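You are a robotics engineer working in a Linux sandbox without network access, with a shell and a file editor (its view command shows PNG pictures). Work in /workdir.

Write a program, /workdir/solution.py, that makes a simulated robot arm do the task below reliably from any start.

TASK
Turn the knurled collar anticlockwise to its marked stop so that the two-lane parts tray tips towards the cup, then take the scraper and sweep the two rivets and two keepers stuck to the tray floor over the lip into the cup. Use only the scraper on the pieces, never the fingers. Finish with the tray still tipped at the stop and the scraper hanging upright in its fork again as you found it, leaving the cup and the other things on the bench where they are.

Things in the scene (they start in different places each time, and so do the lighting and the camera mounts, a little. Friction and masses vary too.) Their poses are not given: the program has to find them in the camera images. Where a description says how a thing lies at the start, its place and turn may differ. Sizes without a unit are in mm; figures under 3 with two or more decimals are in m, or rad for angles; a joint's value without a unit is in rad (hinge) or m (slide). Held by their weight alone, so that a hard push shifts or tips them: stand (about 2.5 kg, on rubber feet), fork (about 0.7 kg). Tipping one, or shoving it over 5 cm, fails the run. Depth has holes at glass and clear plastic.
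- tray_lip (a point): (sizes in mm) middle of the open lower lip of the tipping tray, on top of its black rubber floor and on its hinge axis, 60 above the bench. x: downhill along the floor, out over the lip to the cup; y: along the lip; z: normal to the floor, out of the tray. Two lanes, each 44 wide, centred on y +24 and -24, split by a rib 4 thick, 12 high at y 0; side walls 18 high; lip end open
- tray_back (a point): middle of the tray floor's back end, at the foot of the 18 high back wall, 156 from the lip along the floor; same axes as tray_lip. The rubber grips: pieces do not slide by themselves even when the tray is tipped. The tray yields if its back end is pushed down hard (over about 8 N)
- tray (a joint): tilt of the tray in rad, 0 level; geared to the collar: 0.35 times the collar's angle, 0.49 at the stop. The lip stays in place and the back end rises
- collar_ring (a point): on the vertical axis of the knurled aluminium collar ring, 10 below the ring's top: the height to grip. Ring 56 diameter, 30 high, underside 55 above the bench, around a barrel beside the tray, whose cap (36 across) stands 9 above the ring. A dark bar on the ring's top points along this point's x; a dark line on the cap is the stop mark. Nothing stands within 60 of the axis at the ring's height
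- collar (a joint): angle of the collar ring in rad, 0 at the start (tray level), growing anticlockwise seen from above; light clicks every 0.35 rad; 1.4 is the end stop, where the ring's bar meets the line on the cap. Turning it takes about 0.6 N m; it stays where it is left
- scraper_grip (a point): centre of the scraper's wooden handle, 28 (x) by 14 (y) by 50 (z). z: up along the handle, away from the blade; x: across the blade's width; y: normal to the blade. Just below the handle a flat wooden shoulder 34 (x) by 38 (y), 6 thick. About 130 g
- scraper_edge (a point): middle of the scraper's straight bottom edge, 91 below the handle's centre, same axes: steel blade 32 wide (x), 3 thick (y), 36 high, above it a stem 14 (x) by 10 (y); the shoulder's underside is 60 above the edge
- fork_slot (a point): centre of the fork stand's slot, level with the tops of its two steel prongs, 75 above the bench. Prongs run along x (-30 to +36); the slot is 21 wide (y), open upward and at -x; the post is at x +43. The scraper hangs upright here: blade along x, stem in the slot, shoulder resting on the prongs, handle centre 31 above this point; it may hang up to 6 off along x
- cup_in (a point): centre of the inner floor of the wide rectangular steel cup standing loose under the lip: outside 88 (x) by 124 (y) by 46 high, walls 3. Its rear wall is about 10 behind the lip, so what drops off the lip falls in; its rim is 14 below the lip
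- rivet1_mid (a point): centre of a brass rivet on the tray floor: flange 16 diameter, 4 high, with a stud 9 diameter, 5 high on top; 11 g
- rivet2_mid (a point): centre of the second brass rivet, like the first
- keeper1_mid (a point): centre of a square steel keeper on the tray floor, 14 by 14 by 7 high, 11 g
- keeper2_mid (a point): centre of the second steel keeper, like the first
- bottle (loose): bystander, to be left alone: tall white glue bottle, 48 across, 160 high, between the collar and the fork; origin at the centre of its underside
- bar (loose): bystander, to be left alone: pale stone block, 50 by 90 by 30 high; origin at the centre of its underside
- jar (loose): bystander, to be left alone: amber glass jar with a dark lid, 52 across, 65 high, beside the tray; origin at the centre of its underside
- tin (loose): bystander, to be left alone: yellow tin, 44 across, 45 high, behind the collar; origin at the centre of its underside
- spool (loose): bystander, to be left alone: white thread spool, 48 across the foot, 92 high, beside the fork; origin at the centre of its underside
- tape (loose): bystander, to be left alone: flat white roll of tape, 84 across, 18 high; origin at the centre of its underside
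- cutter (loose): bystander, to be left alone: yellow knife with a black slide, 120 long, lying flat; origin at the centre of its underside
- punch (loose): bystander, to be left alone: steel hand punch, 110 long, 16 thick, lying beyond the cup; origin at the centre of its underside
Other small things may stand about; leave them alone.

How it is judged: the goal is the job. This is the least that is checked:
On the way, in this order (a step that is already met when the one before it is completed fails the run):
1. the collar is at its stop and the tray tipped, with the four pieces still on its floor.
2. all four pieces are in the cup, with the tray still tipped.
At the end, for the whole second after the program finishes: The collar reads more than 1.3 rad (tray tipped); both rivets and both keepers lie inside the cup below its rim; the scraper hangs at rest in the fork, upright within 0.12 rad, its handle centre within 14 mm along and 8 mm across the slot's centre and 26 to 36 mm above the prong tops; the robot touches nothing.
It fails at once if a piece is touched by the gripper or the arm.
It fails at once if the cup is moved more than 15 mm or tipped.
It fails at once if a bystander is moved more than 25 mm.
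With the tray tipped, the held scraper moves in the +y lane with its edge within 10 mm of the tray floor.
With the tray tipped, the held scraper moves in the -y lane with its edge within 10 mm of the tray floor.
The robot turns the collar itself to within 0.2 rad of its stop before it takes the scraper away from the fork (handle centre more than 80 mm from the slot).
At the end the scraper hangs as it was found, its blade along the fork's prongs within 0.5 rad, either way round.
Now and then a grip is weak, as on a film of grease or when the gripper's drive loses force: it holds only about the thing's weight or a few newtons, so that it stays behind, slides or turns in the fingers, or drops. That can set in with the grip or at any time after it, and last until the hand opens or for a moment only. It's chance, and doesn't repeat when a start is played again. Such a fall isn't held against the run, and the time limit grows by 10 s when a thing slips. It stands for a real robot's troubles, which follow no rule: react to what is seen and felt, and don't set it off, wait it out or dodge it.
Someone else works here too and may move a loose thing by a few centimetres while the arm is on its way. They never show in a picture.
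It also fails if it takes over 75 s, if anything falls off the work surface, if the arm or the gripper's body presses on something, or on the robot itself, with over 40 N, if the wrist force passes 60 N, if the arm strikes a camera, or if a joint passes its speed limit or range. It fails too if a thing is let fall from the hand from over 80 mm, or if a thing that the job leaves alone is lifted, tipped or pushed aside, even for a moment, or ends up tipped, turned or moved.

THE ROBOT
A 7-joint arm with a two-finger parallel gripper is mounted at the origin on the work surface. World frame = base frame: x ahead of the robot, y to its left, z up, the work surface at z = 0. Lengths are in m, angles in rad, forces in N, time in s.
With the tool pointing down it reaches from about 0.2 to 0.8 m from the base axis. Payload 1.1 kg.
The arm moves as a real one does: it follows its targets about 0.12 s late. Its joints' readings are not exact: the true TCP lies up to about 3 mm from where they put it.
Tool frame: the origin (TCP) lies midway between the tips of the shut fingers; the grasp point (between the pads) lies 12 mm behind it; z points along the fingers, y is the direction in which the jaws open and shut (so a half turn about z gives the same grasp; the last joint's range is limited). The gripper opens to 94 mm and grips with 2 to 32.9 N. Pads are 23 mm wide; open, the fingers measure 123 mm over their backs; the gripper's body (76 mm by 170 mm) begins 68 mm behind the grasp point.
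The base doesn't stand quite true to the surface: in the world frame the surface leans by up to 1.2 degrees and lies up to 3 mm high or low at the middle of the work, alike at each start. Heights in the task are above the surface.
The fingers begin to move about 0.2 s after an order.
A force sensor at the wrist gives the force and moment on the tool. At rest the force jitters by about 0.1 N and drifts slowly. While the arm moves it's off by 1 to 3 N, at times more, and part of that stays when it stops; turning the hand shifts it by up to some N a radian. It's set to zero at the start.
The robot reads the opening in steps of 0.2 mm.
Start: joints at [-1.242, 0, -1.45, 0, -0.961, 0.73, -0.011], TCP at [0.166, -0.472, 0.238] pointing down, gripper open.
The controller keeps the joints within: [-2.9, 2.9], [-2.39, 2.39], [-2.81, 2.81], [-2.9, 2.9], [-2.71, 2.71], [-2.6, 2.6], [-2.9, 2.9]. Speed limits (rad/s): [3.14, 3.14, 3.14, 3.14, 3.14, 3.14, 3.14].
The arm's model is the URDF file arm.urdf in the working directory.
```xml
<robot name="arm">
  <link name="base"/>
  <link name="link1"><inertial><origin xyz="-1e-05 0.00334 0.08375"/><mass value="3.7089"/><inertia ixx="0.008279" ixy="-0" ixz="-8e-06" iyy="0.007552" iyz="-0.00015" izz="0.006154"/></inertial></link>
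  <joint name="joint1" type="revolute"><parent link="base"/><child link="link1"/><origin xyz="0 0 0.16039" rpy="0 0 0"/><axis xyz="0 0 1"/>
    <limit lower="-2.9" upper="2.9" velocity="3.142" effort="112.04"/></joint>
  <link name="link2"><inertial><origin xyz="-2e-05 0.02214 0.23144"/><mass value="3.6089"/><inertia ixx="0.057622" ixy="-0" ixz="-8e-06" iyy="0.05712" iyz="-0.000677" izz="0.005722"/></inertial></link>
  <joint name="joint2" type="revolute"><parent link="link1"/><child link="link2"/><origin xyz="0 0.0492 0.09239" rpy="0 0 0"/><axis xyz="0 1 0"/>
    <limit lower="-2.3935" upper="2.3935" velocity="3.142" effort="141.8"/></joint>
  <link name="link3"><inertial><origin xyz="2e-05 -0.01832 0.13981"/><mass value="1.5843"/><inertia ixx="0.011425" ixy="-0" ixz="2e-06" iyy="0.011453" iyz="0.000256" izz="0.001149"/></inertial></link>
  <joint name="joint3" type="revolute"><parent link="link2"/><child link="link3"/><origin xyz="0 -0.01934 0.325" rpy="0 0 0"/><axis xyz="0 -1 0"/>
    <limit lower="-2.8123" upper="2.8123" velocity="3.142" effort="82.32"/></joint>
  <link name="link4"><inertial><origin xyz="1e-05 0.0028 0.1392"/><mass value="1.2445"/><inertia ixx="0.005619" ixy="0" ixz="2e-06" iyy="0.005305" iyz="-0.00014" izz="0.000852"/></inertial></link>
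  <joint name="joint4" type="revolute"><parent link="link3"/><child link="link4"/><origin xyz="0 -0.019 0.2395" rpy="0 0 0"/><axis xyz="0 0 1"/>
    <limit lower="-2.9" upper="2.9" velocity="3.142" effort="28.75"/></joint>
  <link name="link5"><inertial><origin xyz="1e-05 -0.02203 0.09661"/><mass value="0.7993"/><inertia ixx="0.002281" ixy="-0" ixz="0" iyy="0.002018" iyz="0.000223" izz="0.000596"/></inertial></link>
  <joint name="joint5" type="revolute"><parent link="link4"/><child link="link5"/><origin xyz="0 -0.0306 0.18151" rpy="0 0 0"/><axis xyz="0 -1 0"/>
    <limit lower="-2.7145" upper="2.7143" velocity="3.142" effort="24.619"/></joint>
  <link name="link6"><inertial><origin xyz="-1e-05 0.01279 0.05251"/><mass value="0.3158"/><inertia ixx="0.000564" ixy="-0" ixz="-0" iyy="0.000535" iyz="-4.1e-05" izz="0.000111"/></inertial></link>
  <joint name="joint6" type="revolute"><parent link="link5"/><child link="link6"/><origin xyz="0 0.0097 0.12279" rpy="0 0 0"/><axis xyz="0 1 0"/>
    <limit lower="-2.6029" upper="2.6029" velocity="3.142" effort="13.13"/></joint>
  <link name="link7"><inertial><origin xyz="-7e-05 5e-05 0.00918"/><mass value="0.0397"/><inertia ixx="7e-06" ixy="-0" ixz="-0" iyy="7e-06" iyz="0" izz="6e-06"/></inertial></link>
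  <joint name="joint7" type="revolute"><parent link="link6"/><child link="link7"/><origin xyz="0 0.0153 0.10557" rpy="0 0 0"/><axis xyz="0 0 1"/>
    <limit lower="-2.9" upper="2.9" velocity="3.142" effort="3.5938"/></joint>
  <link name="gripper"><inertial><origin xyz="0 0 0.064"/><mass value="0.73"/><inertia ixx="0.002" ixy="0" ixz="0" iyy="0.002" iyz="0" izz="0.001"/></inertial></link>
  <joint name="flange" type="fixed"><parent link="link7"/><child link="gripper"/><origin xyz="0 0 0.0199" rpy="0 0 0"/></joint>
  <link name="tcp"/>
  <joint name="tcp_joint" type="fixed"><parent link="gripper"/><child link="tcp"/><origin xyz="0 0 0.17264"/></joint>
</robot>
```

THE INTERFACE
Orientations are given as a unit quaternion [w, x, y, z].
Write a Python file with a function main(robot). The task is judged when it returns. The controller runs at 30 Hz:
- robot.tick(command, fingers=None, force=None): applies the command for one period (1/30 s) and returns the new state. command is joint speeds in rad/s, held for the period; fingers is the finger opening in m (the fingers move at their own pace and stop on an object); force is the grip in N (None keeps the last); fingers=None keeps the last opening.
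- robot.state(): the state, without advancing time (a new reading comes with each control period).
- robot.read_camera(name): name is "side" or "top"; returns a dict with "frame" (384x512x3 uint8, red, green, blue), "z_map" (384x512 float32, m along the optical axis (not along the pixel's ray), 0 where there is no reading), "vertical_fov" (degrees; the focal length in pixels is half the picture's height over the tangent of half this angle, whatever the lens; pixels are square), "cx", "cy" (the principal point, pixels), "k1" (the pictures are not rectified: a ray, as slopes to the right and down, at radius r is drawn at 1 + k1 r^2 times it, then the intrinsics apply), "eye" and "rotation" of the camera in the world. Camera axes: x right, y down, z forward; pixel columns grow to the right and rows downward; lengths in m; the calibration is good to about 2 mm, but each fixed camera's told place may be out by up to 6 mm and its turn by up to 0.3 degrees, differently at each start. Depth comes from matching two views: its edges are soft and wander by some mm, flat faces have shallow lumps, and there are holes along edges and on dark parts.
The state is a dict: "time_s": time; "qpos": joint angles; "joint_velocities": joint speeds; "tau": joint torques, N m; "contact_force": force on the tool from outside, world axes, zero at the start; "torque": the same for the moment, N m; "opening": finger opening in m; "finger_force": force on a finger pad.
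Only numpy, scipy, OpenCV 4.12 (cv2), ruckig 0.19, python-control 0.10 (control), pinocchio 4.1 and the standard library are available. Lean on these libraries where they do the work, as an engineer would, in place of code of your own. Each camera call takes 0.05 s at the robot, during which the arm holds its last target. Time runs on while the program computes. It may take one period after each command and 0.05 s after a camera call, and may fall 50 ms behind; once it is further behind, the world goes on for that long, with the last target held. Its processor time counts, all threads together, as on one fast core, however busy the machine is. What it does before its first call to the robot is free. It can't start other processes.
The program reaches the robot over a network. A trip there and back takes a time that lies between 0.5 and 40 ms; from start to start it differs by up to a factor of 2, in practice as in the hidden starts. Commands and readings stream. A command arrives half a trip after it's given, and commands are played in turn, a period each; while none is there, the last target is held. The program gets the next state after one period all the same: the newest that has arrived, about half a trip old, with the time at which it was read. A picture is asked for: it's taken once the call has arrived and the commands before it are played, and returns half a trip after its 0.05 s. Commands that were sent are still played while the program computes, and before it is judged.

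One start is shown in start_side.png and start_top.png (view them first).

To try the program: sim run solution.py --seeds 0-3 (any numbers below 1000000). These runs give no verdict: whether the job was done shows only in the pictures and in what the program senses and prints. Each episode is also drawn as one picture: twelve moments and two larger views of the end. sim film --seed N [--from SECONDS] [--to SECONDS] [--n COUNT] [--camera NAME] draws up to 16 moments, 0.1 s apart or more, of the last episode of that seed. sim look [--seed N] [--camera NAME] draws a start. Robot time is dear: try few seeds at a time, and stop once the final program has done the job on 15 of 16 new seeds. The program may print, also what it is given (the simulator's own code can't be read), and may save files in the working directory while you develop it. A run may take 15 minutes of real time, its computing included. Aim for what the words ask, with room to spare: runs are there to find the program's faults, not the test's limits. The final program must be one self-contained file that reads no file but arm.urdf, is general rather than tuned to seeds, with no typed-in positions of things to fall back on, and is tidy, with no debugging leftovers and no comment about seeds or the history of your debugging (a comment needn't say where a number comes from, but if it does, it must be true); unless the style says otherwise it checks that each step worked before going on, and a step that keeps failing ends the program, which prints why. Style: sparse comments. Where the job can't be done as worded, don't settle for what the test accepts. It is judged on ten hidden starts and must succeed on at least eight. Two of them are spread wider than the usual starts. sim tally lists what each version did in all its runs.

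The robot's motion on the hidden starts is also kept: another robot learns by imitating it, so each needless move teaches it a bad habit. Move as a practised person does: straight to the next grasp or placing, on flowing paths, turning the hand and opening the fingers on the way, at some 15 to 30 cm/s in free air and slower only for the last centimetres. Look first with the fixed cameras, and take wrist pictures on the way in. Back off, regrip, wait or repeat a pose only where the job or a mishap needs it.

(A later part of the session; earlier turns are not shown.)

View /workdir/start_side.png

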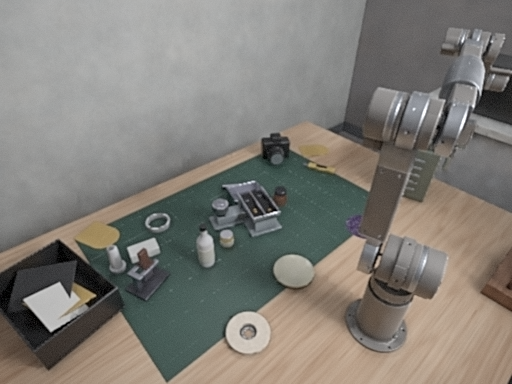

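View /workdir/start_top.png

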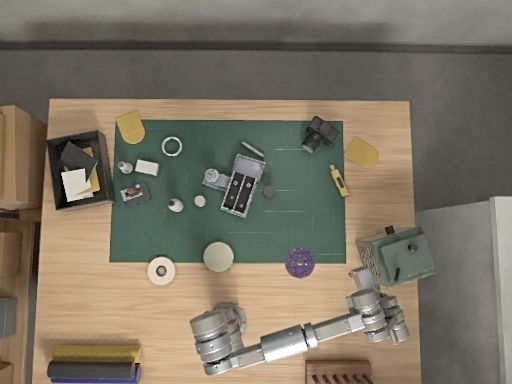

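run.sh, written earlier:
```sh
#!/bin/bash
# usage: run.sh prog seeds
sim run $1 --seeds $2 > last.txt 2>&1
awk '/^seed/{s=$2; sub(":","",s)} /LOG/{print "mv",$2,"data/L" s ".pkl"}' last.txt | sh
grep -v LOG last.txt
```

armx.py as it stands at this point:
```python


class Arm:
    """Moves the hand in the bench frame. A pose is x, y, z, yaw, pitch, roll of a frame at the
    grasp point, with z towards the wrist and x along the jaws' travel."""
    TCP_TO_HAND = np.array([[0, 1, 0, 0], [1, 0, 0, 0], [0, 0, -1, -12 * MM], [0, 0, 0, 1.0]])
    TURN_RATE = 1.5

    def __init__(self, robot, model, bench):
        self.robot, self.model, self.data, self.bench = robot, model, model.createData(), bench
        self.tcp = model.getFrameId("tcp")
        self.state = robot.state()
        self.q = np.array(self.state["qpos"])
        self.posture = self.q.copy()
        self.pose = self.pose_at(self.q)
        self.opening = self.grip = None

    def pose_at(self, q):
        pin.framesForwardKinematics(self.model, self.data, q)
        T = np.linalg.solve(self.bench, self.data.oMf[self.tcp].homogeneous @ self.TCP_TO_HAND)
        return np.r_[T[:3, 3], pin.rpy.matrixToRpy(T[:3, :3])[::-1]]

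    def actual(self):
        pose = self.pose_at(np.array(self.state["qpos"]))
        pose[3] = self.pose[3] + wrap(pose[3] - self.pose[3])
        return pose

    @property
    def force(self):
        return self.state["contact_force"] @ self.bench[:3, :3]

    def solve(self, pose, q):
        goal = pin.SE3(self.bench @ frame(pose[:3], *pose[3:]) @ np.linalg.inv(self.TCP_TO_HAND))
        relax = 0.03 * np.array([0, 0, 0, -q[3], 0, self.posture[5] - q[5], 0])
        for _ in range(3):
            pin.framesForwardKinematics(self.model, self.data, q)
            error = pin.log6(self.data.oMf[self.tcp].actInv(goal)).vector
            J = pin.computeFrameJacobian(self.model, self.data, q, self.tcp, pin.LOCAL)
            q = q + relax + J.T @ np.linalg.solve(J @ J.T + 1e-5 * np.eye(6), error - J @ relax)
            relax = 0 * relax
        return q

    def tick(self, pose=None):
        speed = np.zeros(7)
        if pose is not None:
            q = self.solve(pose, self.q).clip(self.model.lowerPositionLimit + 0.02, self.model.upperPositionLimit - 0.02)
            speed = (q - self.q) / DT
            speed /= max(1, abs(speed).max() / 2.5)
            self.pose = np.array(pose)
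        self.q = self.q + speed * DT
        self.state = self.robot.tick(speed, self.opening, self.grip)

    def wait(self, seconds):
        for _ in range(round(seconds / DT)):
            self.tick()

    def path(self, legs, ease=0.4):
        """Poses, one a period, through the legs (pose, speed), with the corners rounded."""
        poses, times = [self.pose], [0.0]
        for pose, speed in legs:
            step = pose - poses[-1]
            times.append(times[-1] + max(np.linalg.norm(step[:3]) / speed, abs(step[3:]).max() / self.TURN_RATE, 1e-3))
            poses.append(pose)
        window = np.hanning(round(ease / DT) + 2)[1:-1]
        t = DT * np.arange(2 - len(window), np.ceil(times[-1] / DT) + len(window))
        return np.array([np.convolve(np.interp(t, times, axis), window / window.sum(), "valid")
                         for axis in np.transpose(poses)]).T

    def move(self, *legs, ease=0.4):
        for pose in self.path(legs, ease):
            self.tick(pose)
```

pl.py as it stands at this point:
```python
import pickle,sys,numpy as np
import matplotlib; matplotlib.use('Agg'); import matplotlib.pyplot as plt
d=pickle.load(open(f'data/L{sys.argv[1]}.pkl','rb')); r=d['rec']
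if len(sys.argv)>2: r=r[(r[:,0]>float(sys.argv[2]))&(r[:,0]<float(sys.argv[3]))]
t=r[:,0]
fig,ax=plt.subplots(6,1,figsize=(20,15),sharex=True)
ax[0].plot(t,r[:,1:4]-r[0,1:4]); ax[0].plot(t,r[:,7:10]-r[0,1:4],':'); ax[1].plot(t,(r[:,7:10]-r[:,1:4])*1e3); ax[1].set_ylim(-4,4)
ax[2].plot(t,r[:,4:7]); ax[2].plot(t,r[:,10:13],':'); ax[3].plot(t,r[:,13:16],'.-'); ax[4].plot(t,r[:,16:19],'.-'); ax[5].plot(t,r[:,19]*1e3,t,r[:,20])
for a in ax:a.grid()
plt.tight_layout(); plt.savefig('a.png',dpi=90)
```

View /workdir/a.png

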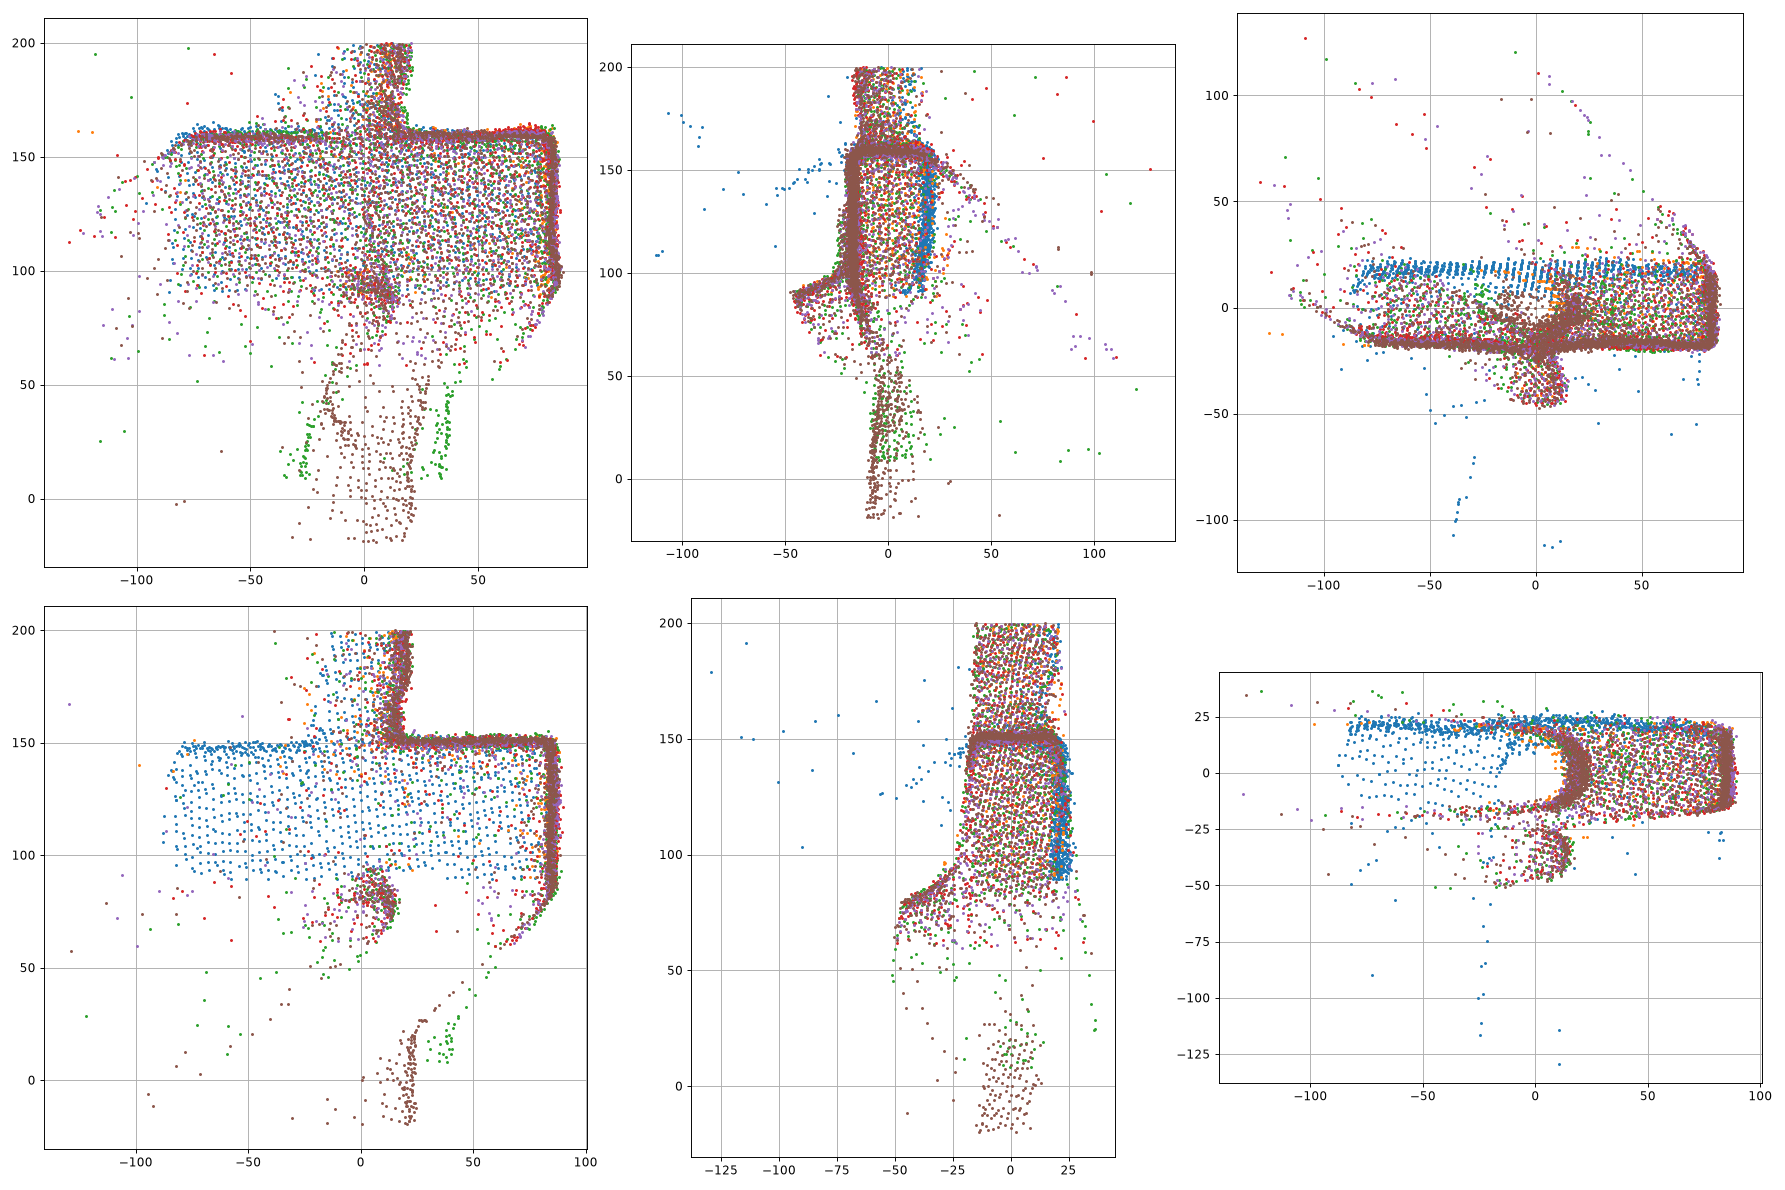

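```bash
cd /workdir; python - <<'E'
s=open('armx.py').read()
s=s.replace('''    def solve(self''','''    @property
    def moment(self):
        return self.state["torque"] @ self.bench[:3, :3]

    def correct(self, shift):
        """The hand proved to be further by shift, in the bench frame, than was thought."""
        self.bench = self.bench @ frame(-shift)
        self.pose[:3] += shift

    def solve(self''')
open('armx.py','w').write(s)
E
cat > job.py <<'E'


def upright(xyz, yaw):
    return np.r_[xyz, yaw, 0, 0]


def pose_of(T, near_yaw):
    roll, pitch, yaw = pin.rpy.matrixToRpy(T[:3, :3])
    return np.r_[T[:3, 3], near_yaw + wrap(yaw - near_yaw), pitch, roll]


def wrist_angle(xy, yaw):
    return np.arctan2(xy[1], xy[0]) + np.pi / 2 - yaw


def jaw_yaw(xy, yaw, near):
    """The half turn of yaw nearest to near that the last joint can reach at xy."""
    options = yaw + np.pi * np.arange(-3, 4)
    options = options[abs(wrist_angle(xy, options)) < 2.7]
    return options[abs(options - near).argmin()]


class Job:
    def __init__(self, robot, model):
        self.top, self.side = Camera(robot, "top"), Camera(robot, "side")
        self.heights = HeightMap(self.top)
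        self.find_stand()
        self.find_fork()
        self.arm = Arm(robot, model, bench_frame((self.top.plane + self.side.plane) / 2))
        self.floor_offset = None

    def find_stand(self):
        rough, error = self.heights.match(stand_shape((0, 0, 0)), 72)
        steps = np.array([MM, MM, 0.01])
        from_top, _ = fit(self.top, stand_shape, rough, steps, reach=2)
        from_side, _ = fit(self.side, stand_shape, from_top, steps, reach=6)
        self.stand = (from_top + from_side) / 2
        self.collar = apply(ground(self.stand), COLLAR_AT)
        for camera, p in ((self.top, from_top), (self.side, from_side)):
            camera.pose[:3, 3] += self.collar - apply(ground(p), COLLAR_AT)
        self.tray = ground(self.stand) @ frame(LIP_HEIGHT * Z, pitch=TRAY_STOP)

    def find_fork(self):
        off_stand = np.linalg.norm(self.heights.xy - apply(ground(self.stand), (-0.05, 0.04, 0))[:2], axis=-1) > 0.15
        rough, error = self.heights.match(fork_shape((0, 0, 0, 0)), 36, off_stand)
        steps = np.array([MM, MM, 0.025, MM])
        from_top, _ = fit(self.top, fork_shape, [*rough, 0], steps, reach=3)
        from_side, _ = fit(self.side, fork_shape, from_top, steps, reach=3)
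        self.fork = (from_top + from_side) / 2
        DBG.update(fork_top=from_top, fork_side=from_side)

    def clear_height(self, a, b, width=0.09):
        """The top of the tallest thing near the line from a to b."""
        a, b = np.asarray(a[:2]), np.asarray(b[:2])
        along = ((self.heights.xy - a) @ (b - a) / ((b - a) @ (b - a) + 1e-9)).clip(0, 1)
        near = np.linalg.norm(self.heights.xy - a - along[..., None] * (b - a), axis=-1) < width
        z = self.heights.z[near]
        return z[z < 0.2].max() + 12 * MM

    def measure_height(self):
        self.side.shoot()
        pose = self.arm.actual()
        P = apply(np.linalg.inv(frame(pose[:3], *pose[3:])), self.side.points()[..., :].reshape(-1, 3))
        lid = (abs(abs(P[:, 0]) - 0.052) < 0.02) & (abs(P[:, 1]) < 0.01) & (abs(P[:, 2] - 0.156) < 0.018)
        print("lid", lid.sum(), np.median(P[lid, 2]), self.arm.bench[2, 3])
        self.arm.correct((np.median(P[lid, 2]) - 0.156) * Z)

    def tip_tray(self):
        arm = self.arm
        yaw = self.stand[2] + 1.0
        arm.opening, arm.grip = 0.086, 8
        arm.move((upright(self.collar + 0.10 * Z, yaw), 0.3), (upright(self.collar + 0.035 * Z, yaw), 0.2),
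                 (upright(self.collar, yaw), 0.09))
        free = arm.moment[2]
        arm.opening = 0.04
        self.measure_height()
        arm.wait(0.35)
        arm.grip = 32
        turned, rate, peak, track = 0.0, 0.0, 0.5, []
        for _ in range(200):
            before = arm.actual()
            ahead = arm.pose[3] - before[3]
            rate = min(rate + 4 * DT, 1.0, max(0.12, 4 * (COLLAR_STOP - 0.01 - turned - ahead)))
            pose = arm.pose.copy()
            pose[3] += rate * DT
            pose[:2] += 2 * DT * (before[:2] - pose[:2])
            arm.tick(pose)
            now, torque = arm.actual(), free - arm.moment[2]
            if torque > 0.2:
                turned += now[3] - before[3]
            if turned > 1.25 and torque > peak + 0.2:
                break
            if turned < 1.25:
                peak = max(peak, torque)
            track.append(now)
        print("turned", turned, peak)
        pose = arm.pose.copy()
        pose[3] = now[3] - 0.01
        arm.opening = 0.086
        arm.tick(pose)
        track = np.array(track)
        jaws = np.c_[np.cos(track[:, 3]), np.sin(track[:, 3])]
        miss = np.linalg.solve(jaws.T @ jaws + 0.05 * np.eye(2), jaws.T @ (jaws * (self.collar[:2] - track[:, :2])).sum(1))
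        print("miss", miss * 1e3)
        arm.correct(np.r_[miss, 0])
        self.top.shoot()
        arm.wait(0.2)

    def take_scraper(self):
        arm = self.arm
        handle = apply(ground(self.fork), (self.fork[3], 0, HANDLE_HEIGHT - 5 * MM))
        yaw = jaw_yaw(handle, self.fork[2] + np.pi / 2, arm.pose[3])
        height = max(self.clear_height(arm.pose, handle) + 0.035, 0.19)
        path = arm.path([(upright((*arm.pose[:2], height), arm.pose[3]), 0.25), (upright((*handle[:2], height), yaw), 0.3),
                         (upright(handle + 0.075 * Z, yaw), 0.2)], 0.5)
        for pose in path:
            if pose[2] > 0.14:
                arm.opening = 0.045
            arm.tick(pose)
        self.side.shoot()
        self.top.shoot()
        arm.move((upright(handle + 0.02 * Z, yaw), 0.16), (upright(handle, yaw), 0.07))
        arm.opening = 0.0
        arm.wait(0.45)
        self.hook = arm.actual()
        self.held = frame((0, 0, 5 * MM - EDGE_DROP))

    def over_floor(self, x, y, height):
        lean = np.interp(x, (-0.145, 0), (0.42, 0.2))
        edge = self.tray @ frame((x, y, height + (self.floor_offset or 0)), pitch=lean - TRAY_STOP) @ frame(yaw=self.flip)
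        return pose_of(edge @ np.linalg.inv(self.held), self.stand[2] + self.flip)

    def edge(self):
        pose = self.arm.actual()
        return (np.linalg.inv(self.tray) @ frame(pose[:3], *pose[3:]) @ self.held)[:3, 3]

    def sweep(self):
        arm, back = self.arm, -0.144
        self.flip = jaw_yaw(self.tray[:2, 3], self.stand[2], arm.pose[3]) - self.stand[2]
        hover = self.over_floor(back, LANE_Y, 0.06)
        height = max(self.clear_height(arm.pose, hover) + 0.03 + EDGE_DROP, hover[2])
        arm.move((upright(arm.pose[:3] + 0.02 * Z, arm.pose[3]), 0.1), (upright((*arm.pose[:2], height), arm.pose[3]), 0.25),
                 (np.r_[hover[:2], height, hover[3:]], 0.3), (hover, 0.2), ease=0.5)
        arm.wait(0.1)
        self.side.shoot()
        normal = self.tray[:3, 2]
        forces = []
        for pose in arm.path([(self.over_floor(back, LANE_Y, 0.022), 0.1), (self.over_floor(back, LANE_Y, 0.009), 0.05),
                              (self.over_floor(back, LANE_Y, -0.012), 0.014)], 0.3):
            arm.tick(pose)
            forces.append(arm.force @ normal)
            if len(forces) > 12 and forces[-1] - np.median(forces[-14:-3]) > 2.0:
                break
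        print("touch", self.edge() * 1e3)
        self.floor_offset = self.edge()[2]
        arm.tick(self.over_floor(back, LANE_Y, 0.001))
        for y in (LANE_Y, -LANE_Y):
            legs = [(self.over_floor(x, y, 1.5 * MM), 0.08) for x in np.linspace(back, 0.004, 5)]
            if y < 0:
                legs = [(self.over_floor(0.004, LANE_Y, 0.04), 0.15), (self.over_floor(back + 0.003, y, 0.04), 0.25),
                        (self.over_floor(back, y, 0.02), 0.1), (legs[0][0], 0.04)] + legs[1:]
            arm.move(*legs, ease=0.3)

    def hang(self):
        arm = self.arm
        start = self.over_floor(0.004, -LANE_Y, 0.04)
        height = self.clear_height(arm.pose, self.hook) + 0.03 + EDGE_DROP
        hook = upright(self.hook[:3], self.hook[3])
        arm.move((start, 0.15), (np.r_[start[:2], height, start[3:]], 0.3), (upright((*hook[:2], height), hook[3]), 0.3),
                 (upright(hook[:3] + 0.095 * Z, hook[3]), 0.2), ease=0.5)
        arm.wait(0.1)
        self.side.shoot()
        self.top.shoot()
        arm.move((upright(hook[:3] + 0.012 * Z, hook[3]), 0.1), (upright(hook[:3] - MM * Z, hook[3]), 0.04))
        arm.opening = 0.045
        arm.wait(0.35)
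        arm.move((upright(hook[:3] + 0.08 * Z, hook[3]), 0.2))
        self.side.shoot()


def main(robot):
    model = pin.buildModelFromUrdf("arm.urdf")
    job = Job(robot, model)
    job.tip_tray()
    job.take_scraper()
    job.sweep()
    job.hang()
E
cat > dev.py <<'E'

DBG={}
_main=main
def main(robot):
    np.set_printoptions(precision=3,suppress=True,linewidth=200)
    robot=Log(robot); rec=[]; tk=Arm.tick; ji=Job.__init__; J=[]; info=[]
    def tick(arm,p=None):
        tk(arm,p); j=J[0]
        e=(np.linalg.inv(j.tray)@frame(arm.actual()[:3],*arm.actual()[3:])@j.held)[:3,3] if getattr(j,'held',None) is not None else np.zeros(3)
        rec.append(np.r_[arm.state['time_s'],arm.pose,arm.actual(),arm.force,arm.state['torque'],arm.state['opening'],arm.state['finger_force'],e])
    def init(s,*a): J.append(s); ji(s,*a)
    Arm.tick=tick; Job.__init__=init
    try: _main(robot)
    finally:
        j=J[0]
        robot.save(rec=np.array(rec),dbg=DBG,job={k:v for k,v in vars(j).items() if isinstance(v,(np.ndarray,float))},poses=dict(top=j.top.pose,side=j.side.pose),bench=j.arm.bench)
E
sed -i 's/plt.subplots(6,1/plt.subplots(7,1/; s/^for a in ax:a.grid()/ax[6].plot(t,r[:,22]*1e3-24,t,r[:,22]*1e3+24,t,r[:,23]*1e3); ax[6].set_ylim(-8,12)\nfor a in ax:a.grid()/' pl.py
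cat core.py armx.py job.py logx.py dev.py > exp.py; ./run.sh exp.py 3-4; python pl.py 3
```

View /workdir/a.png

```text
seed 3: ran (27.89 s, 0.51 s of it while the program computed)
  peaks (forces smoothed over 0.04 s; joint_speed as a share of its limit): {'wrist_N': 19.58, 'joint_speed': 0.33}
  printed:
    lid 67 0.16139585276768753 0.003891761762929648
    turned 1.4126721373622209 0.689952164838286
    miss [-0.821 -1.079]
    touch [-144.216   23.554   -0.923]
seed 4: ran (28.16 s, 0.48 s of it while the program computed)
  peaks (forces smoothed over 0.04 s; joint_speed as a share of its limit): {'wrist_N': 24.7, 'joint_speed': 0.33}
  printed:
    lid 84 0.15101433855621818 -0.005134259676508015
    turned 1.4107443962610557 0.7007616494815817
    miss [-2.126  1.116]
    touch [-143.939   24.102    0.901]
seed 3 drawn, picture: /workdir/pics/film_23_3.png
seed 4 drawn, picture: /workdir/pics/film_23_4.png
2 run
```

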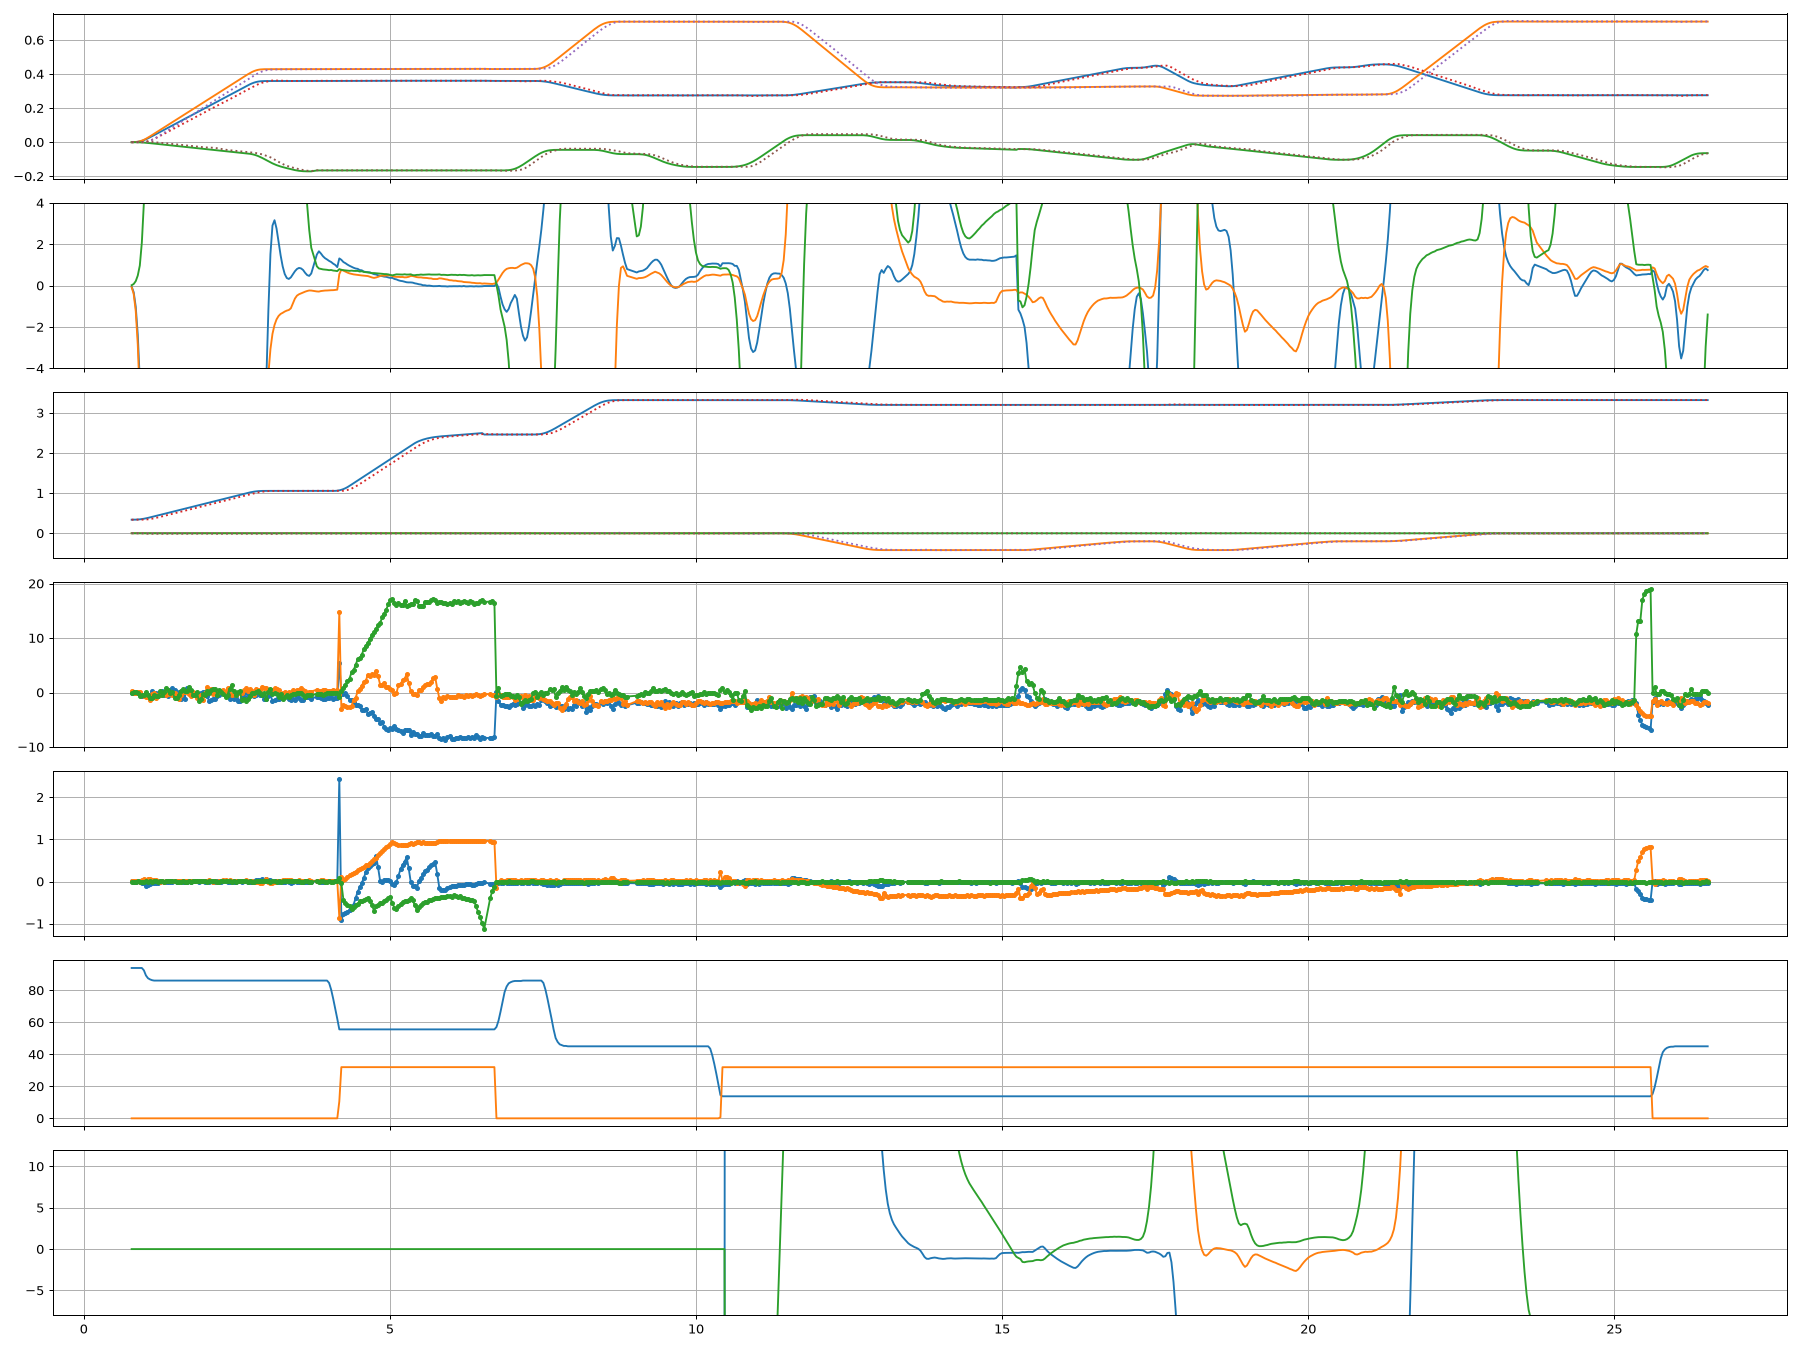

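View /workdir/pics/film_23_4.png

```bash
cd /workdir; python pl.py 4; cat > t2.py <<'E'
import pickle,numpy as np
import matplotlib; matplotlib.use('Agg'); import matplotlib.pyplot as plt
d=pickle.load(open('data/L3.pkl','rb')); T=d['ticks']
qc=np.cumsum([x[0] for x in T],0)/30; q=np.array([x[3]['qpos'] for x in T]); q-=q[0]; t=np.array([x[3]['time_s'] for x in T]); tau=np.array([x[3]['tau'] for x in T])
fig,ax=plt.subplots(7,1,figsize=(20,15),sharex=True)
for j in range(7):
    v=np.array([x[0][j] for x in T])
    for k in (3,4): ax[j].plot(t[k:],(q[k:,j]-qc[:-k,j])*1e3)
    ax[j].plot(t,v*20,'k:'); ax[j].set_ylim(-12,12); ax[j].grid()
plt.tight_layout(); plt.savefig('b.png',dpi=90)
E
python t2.py
```

View /workdir/b.png

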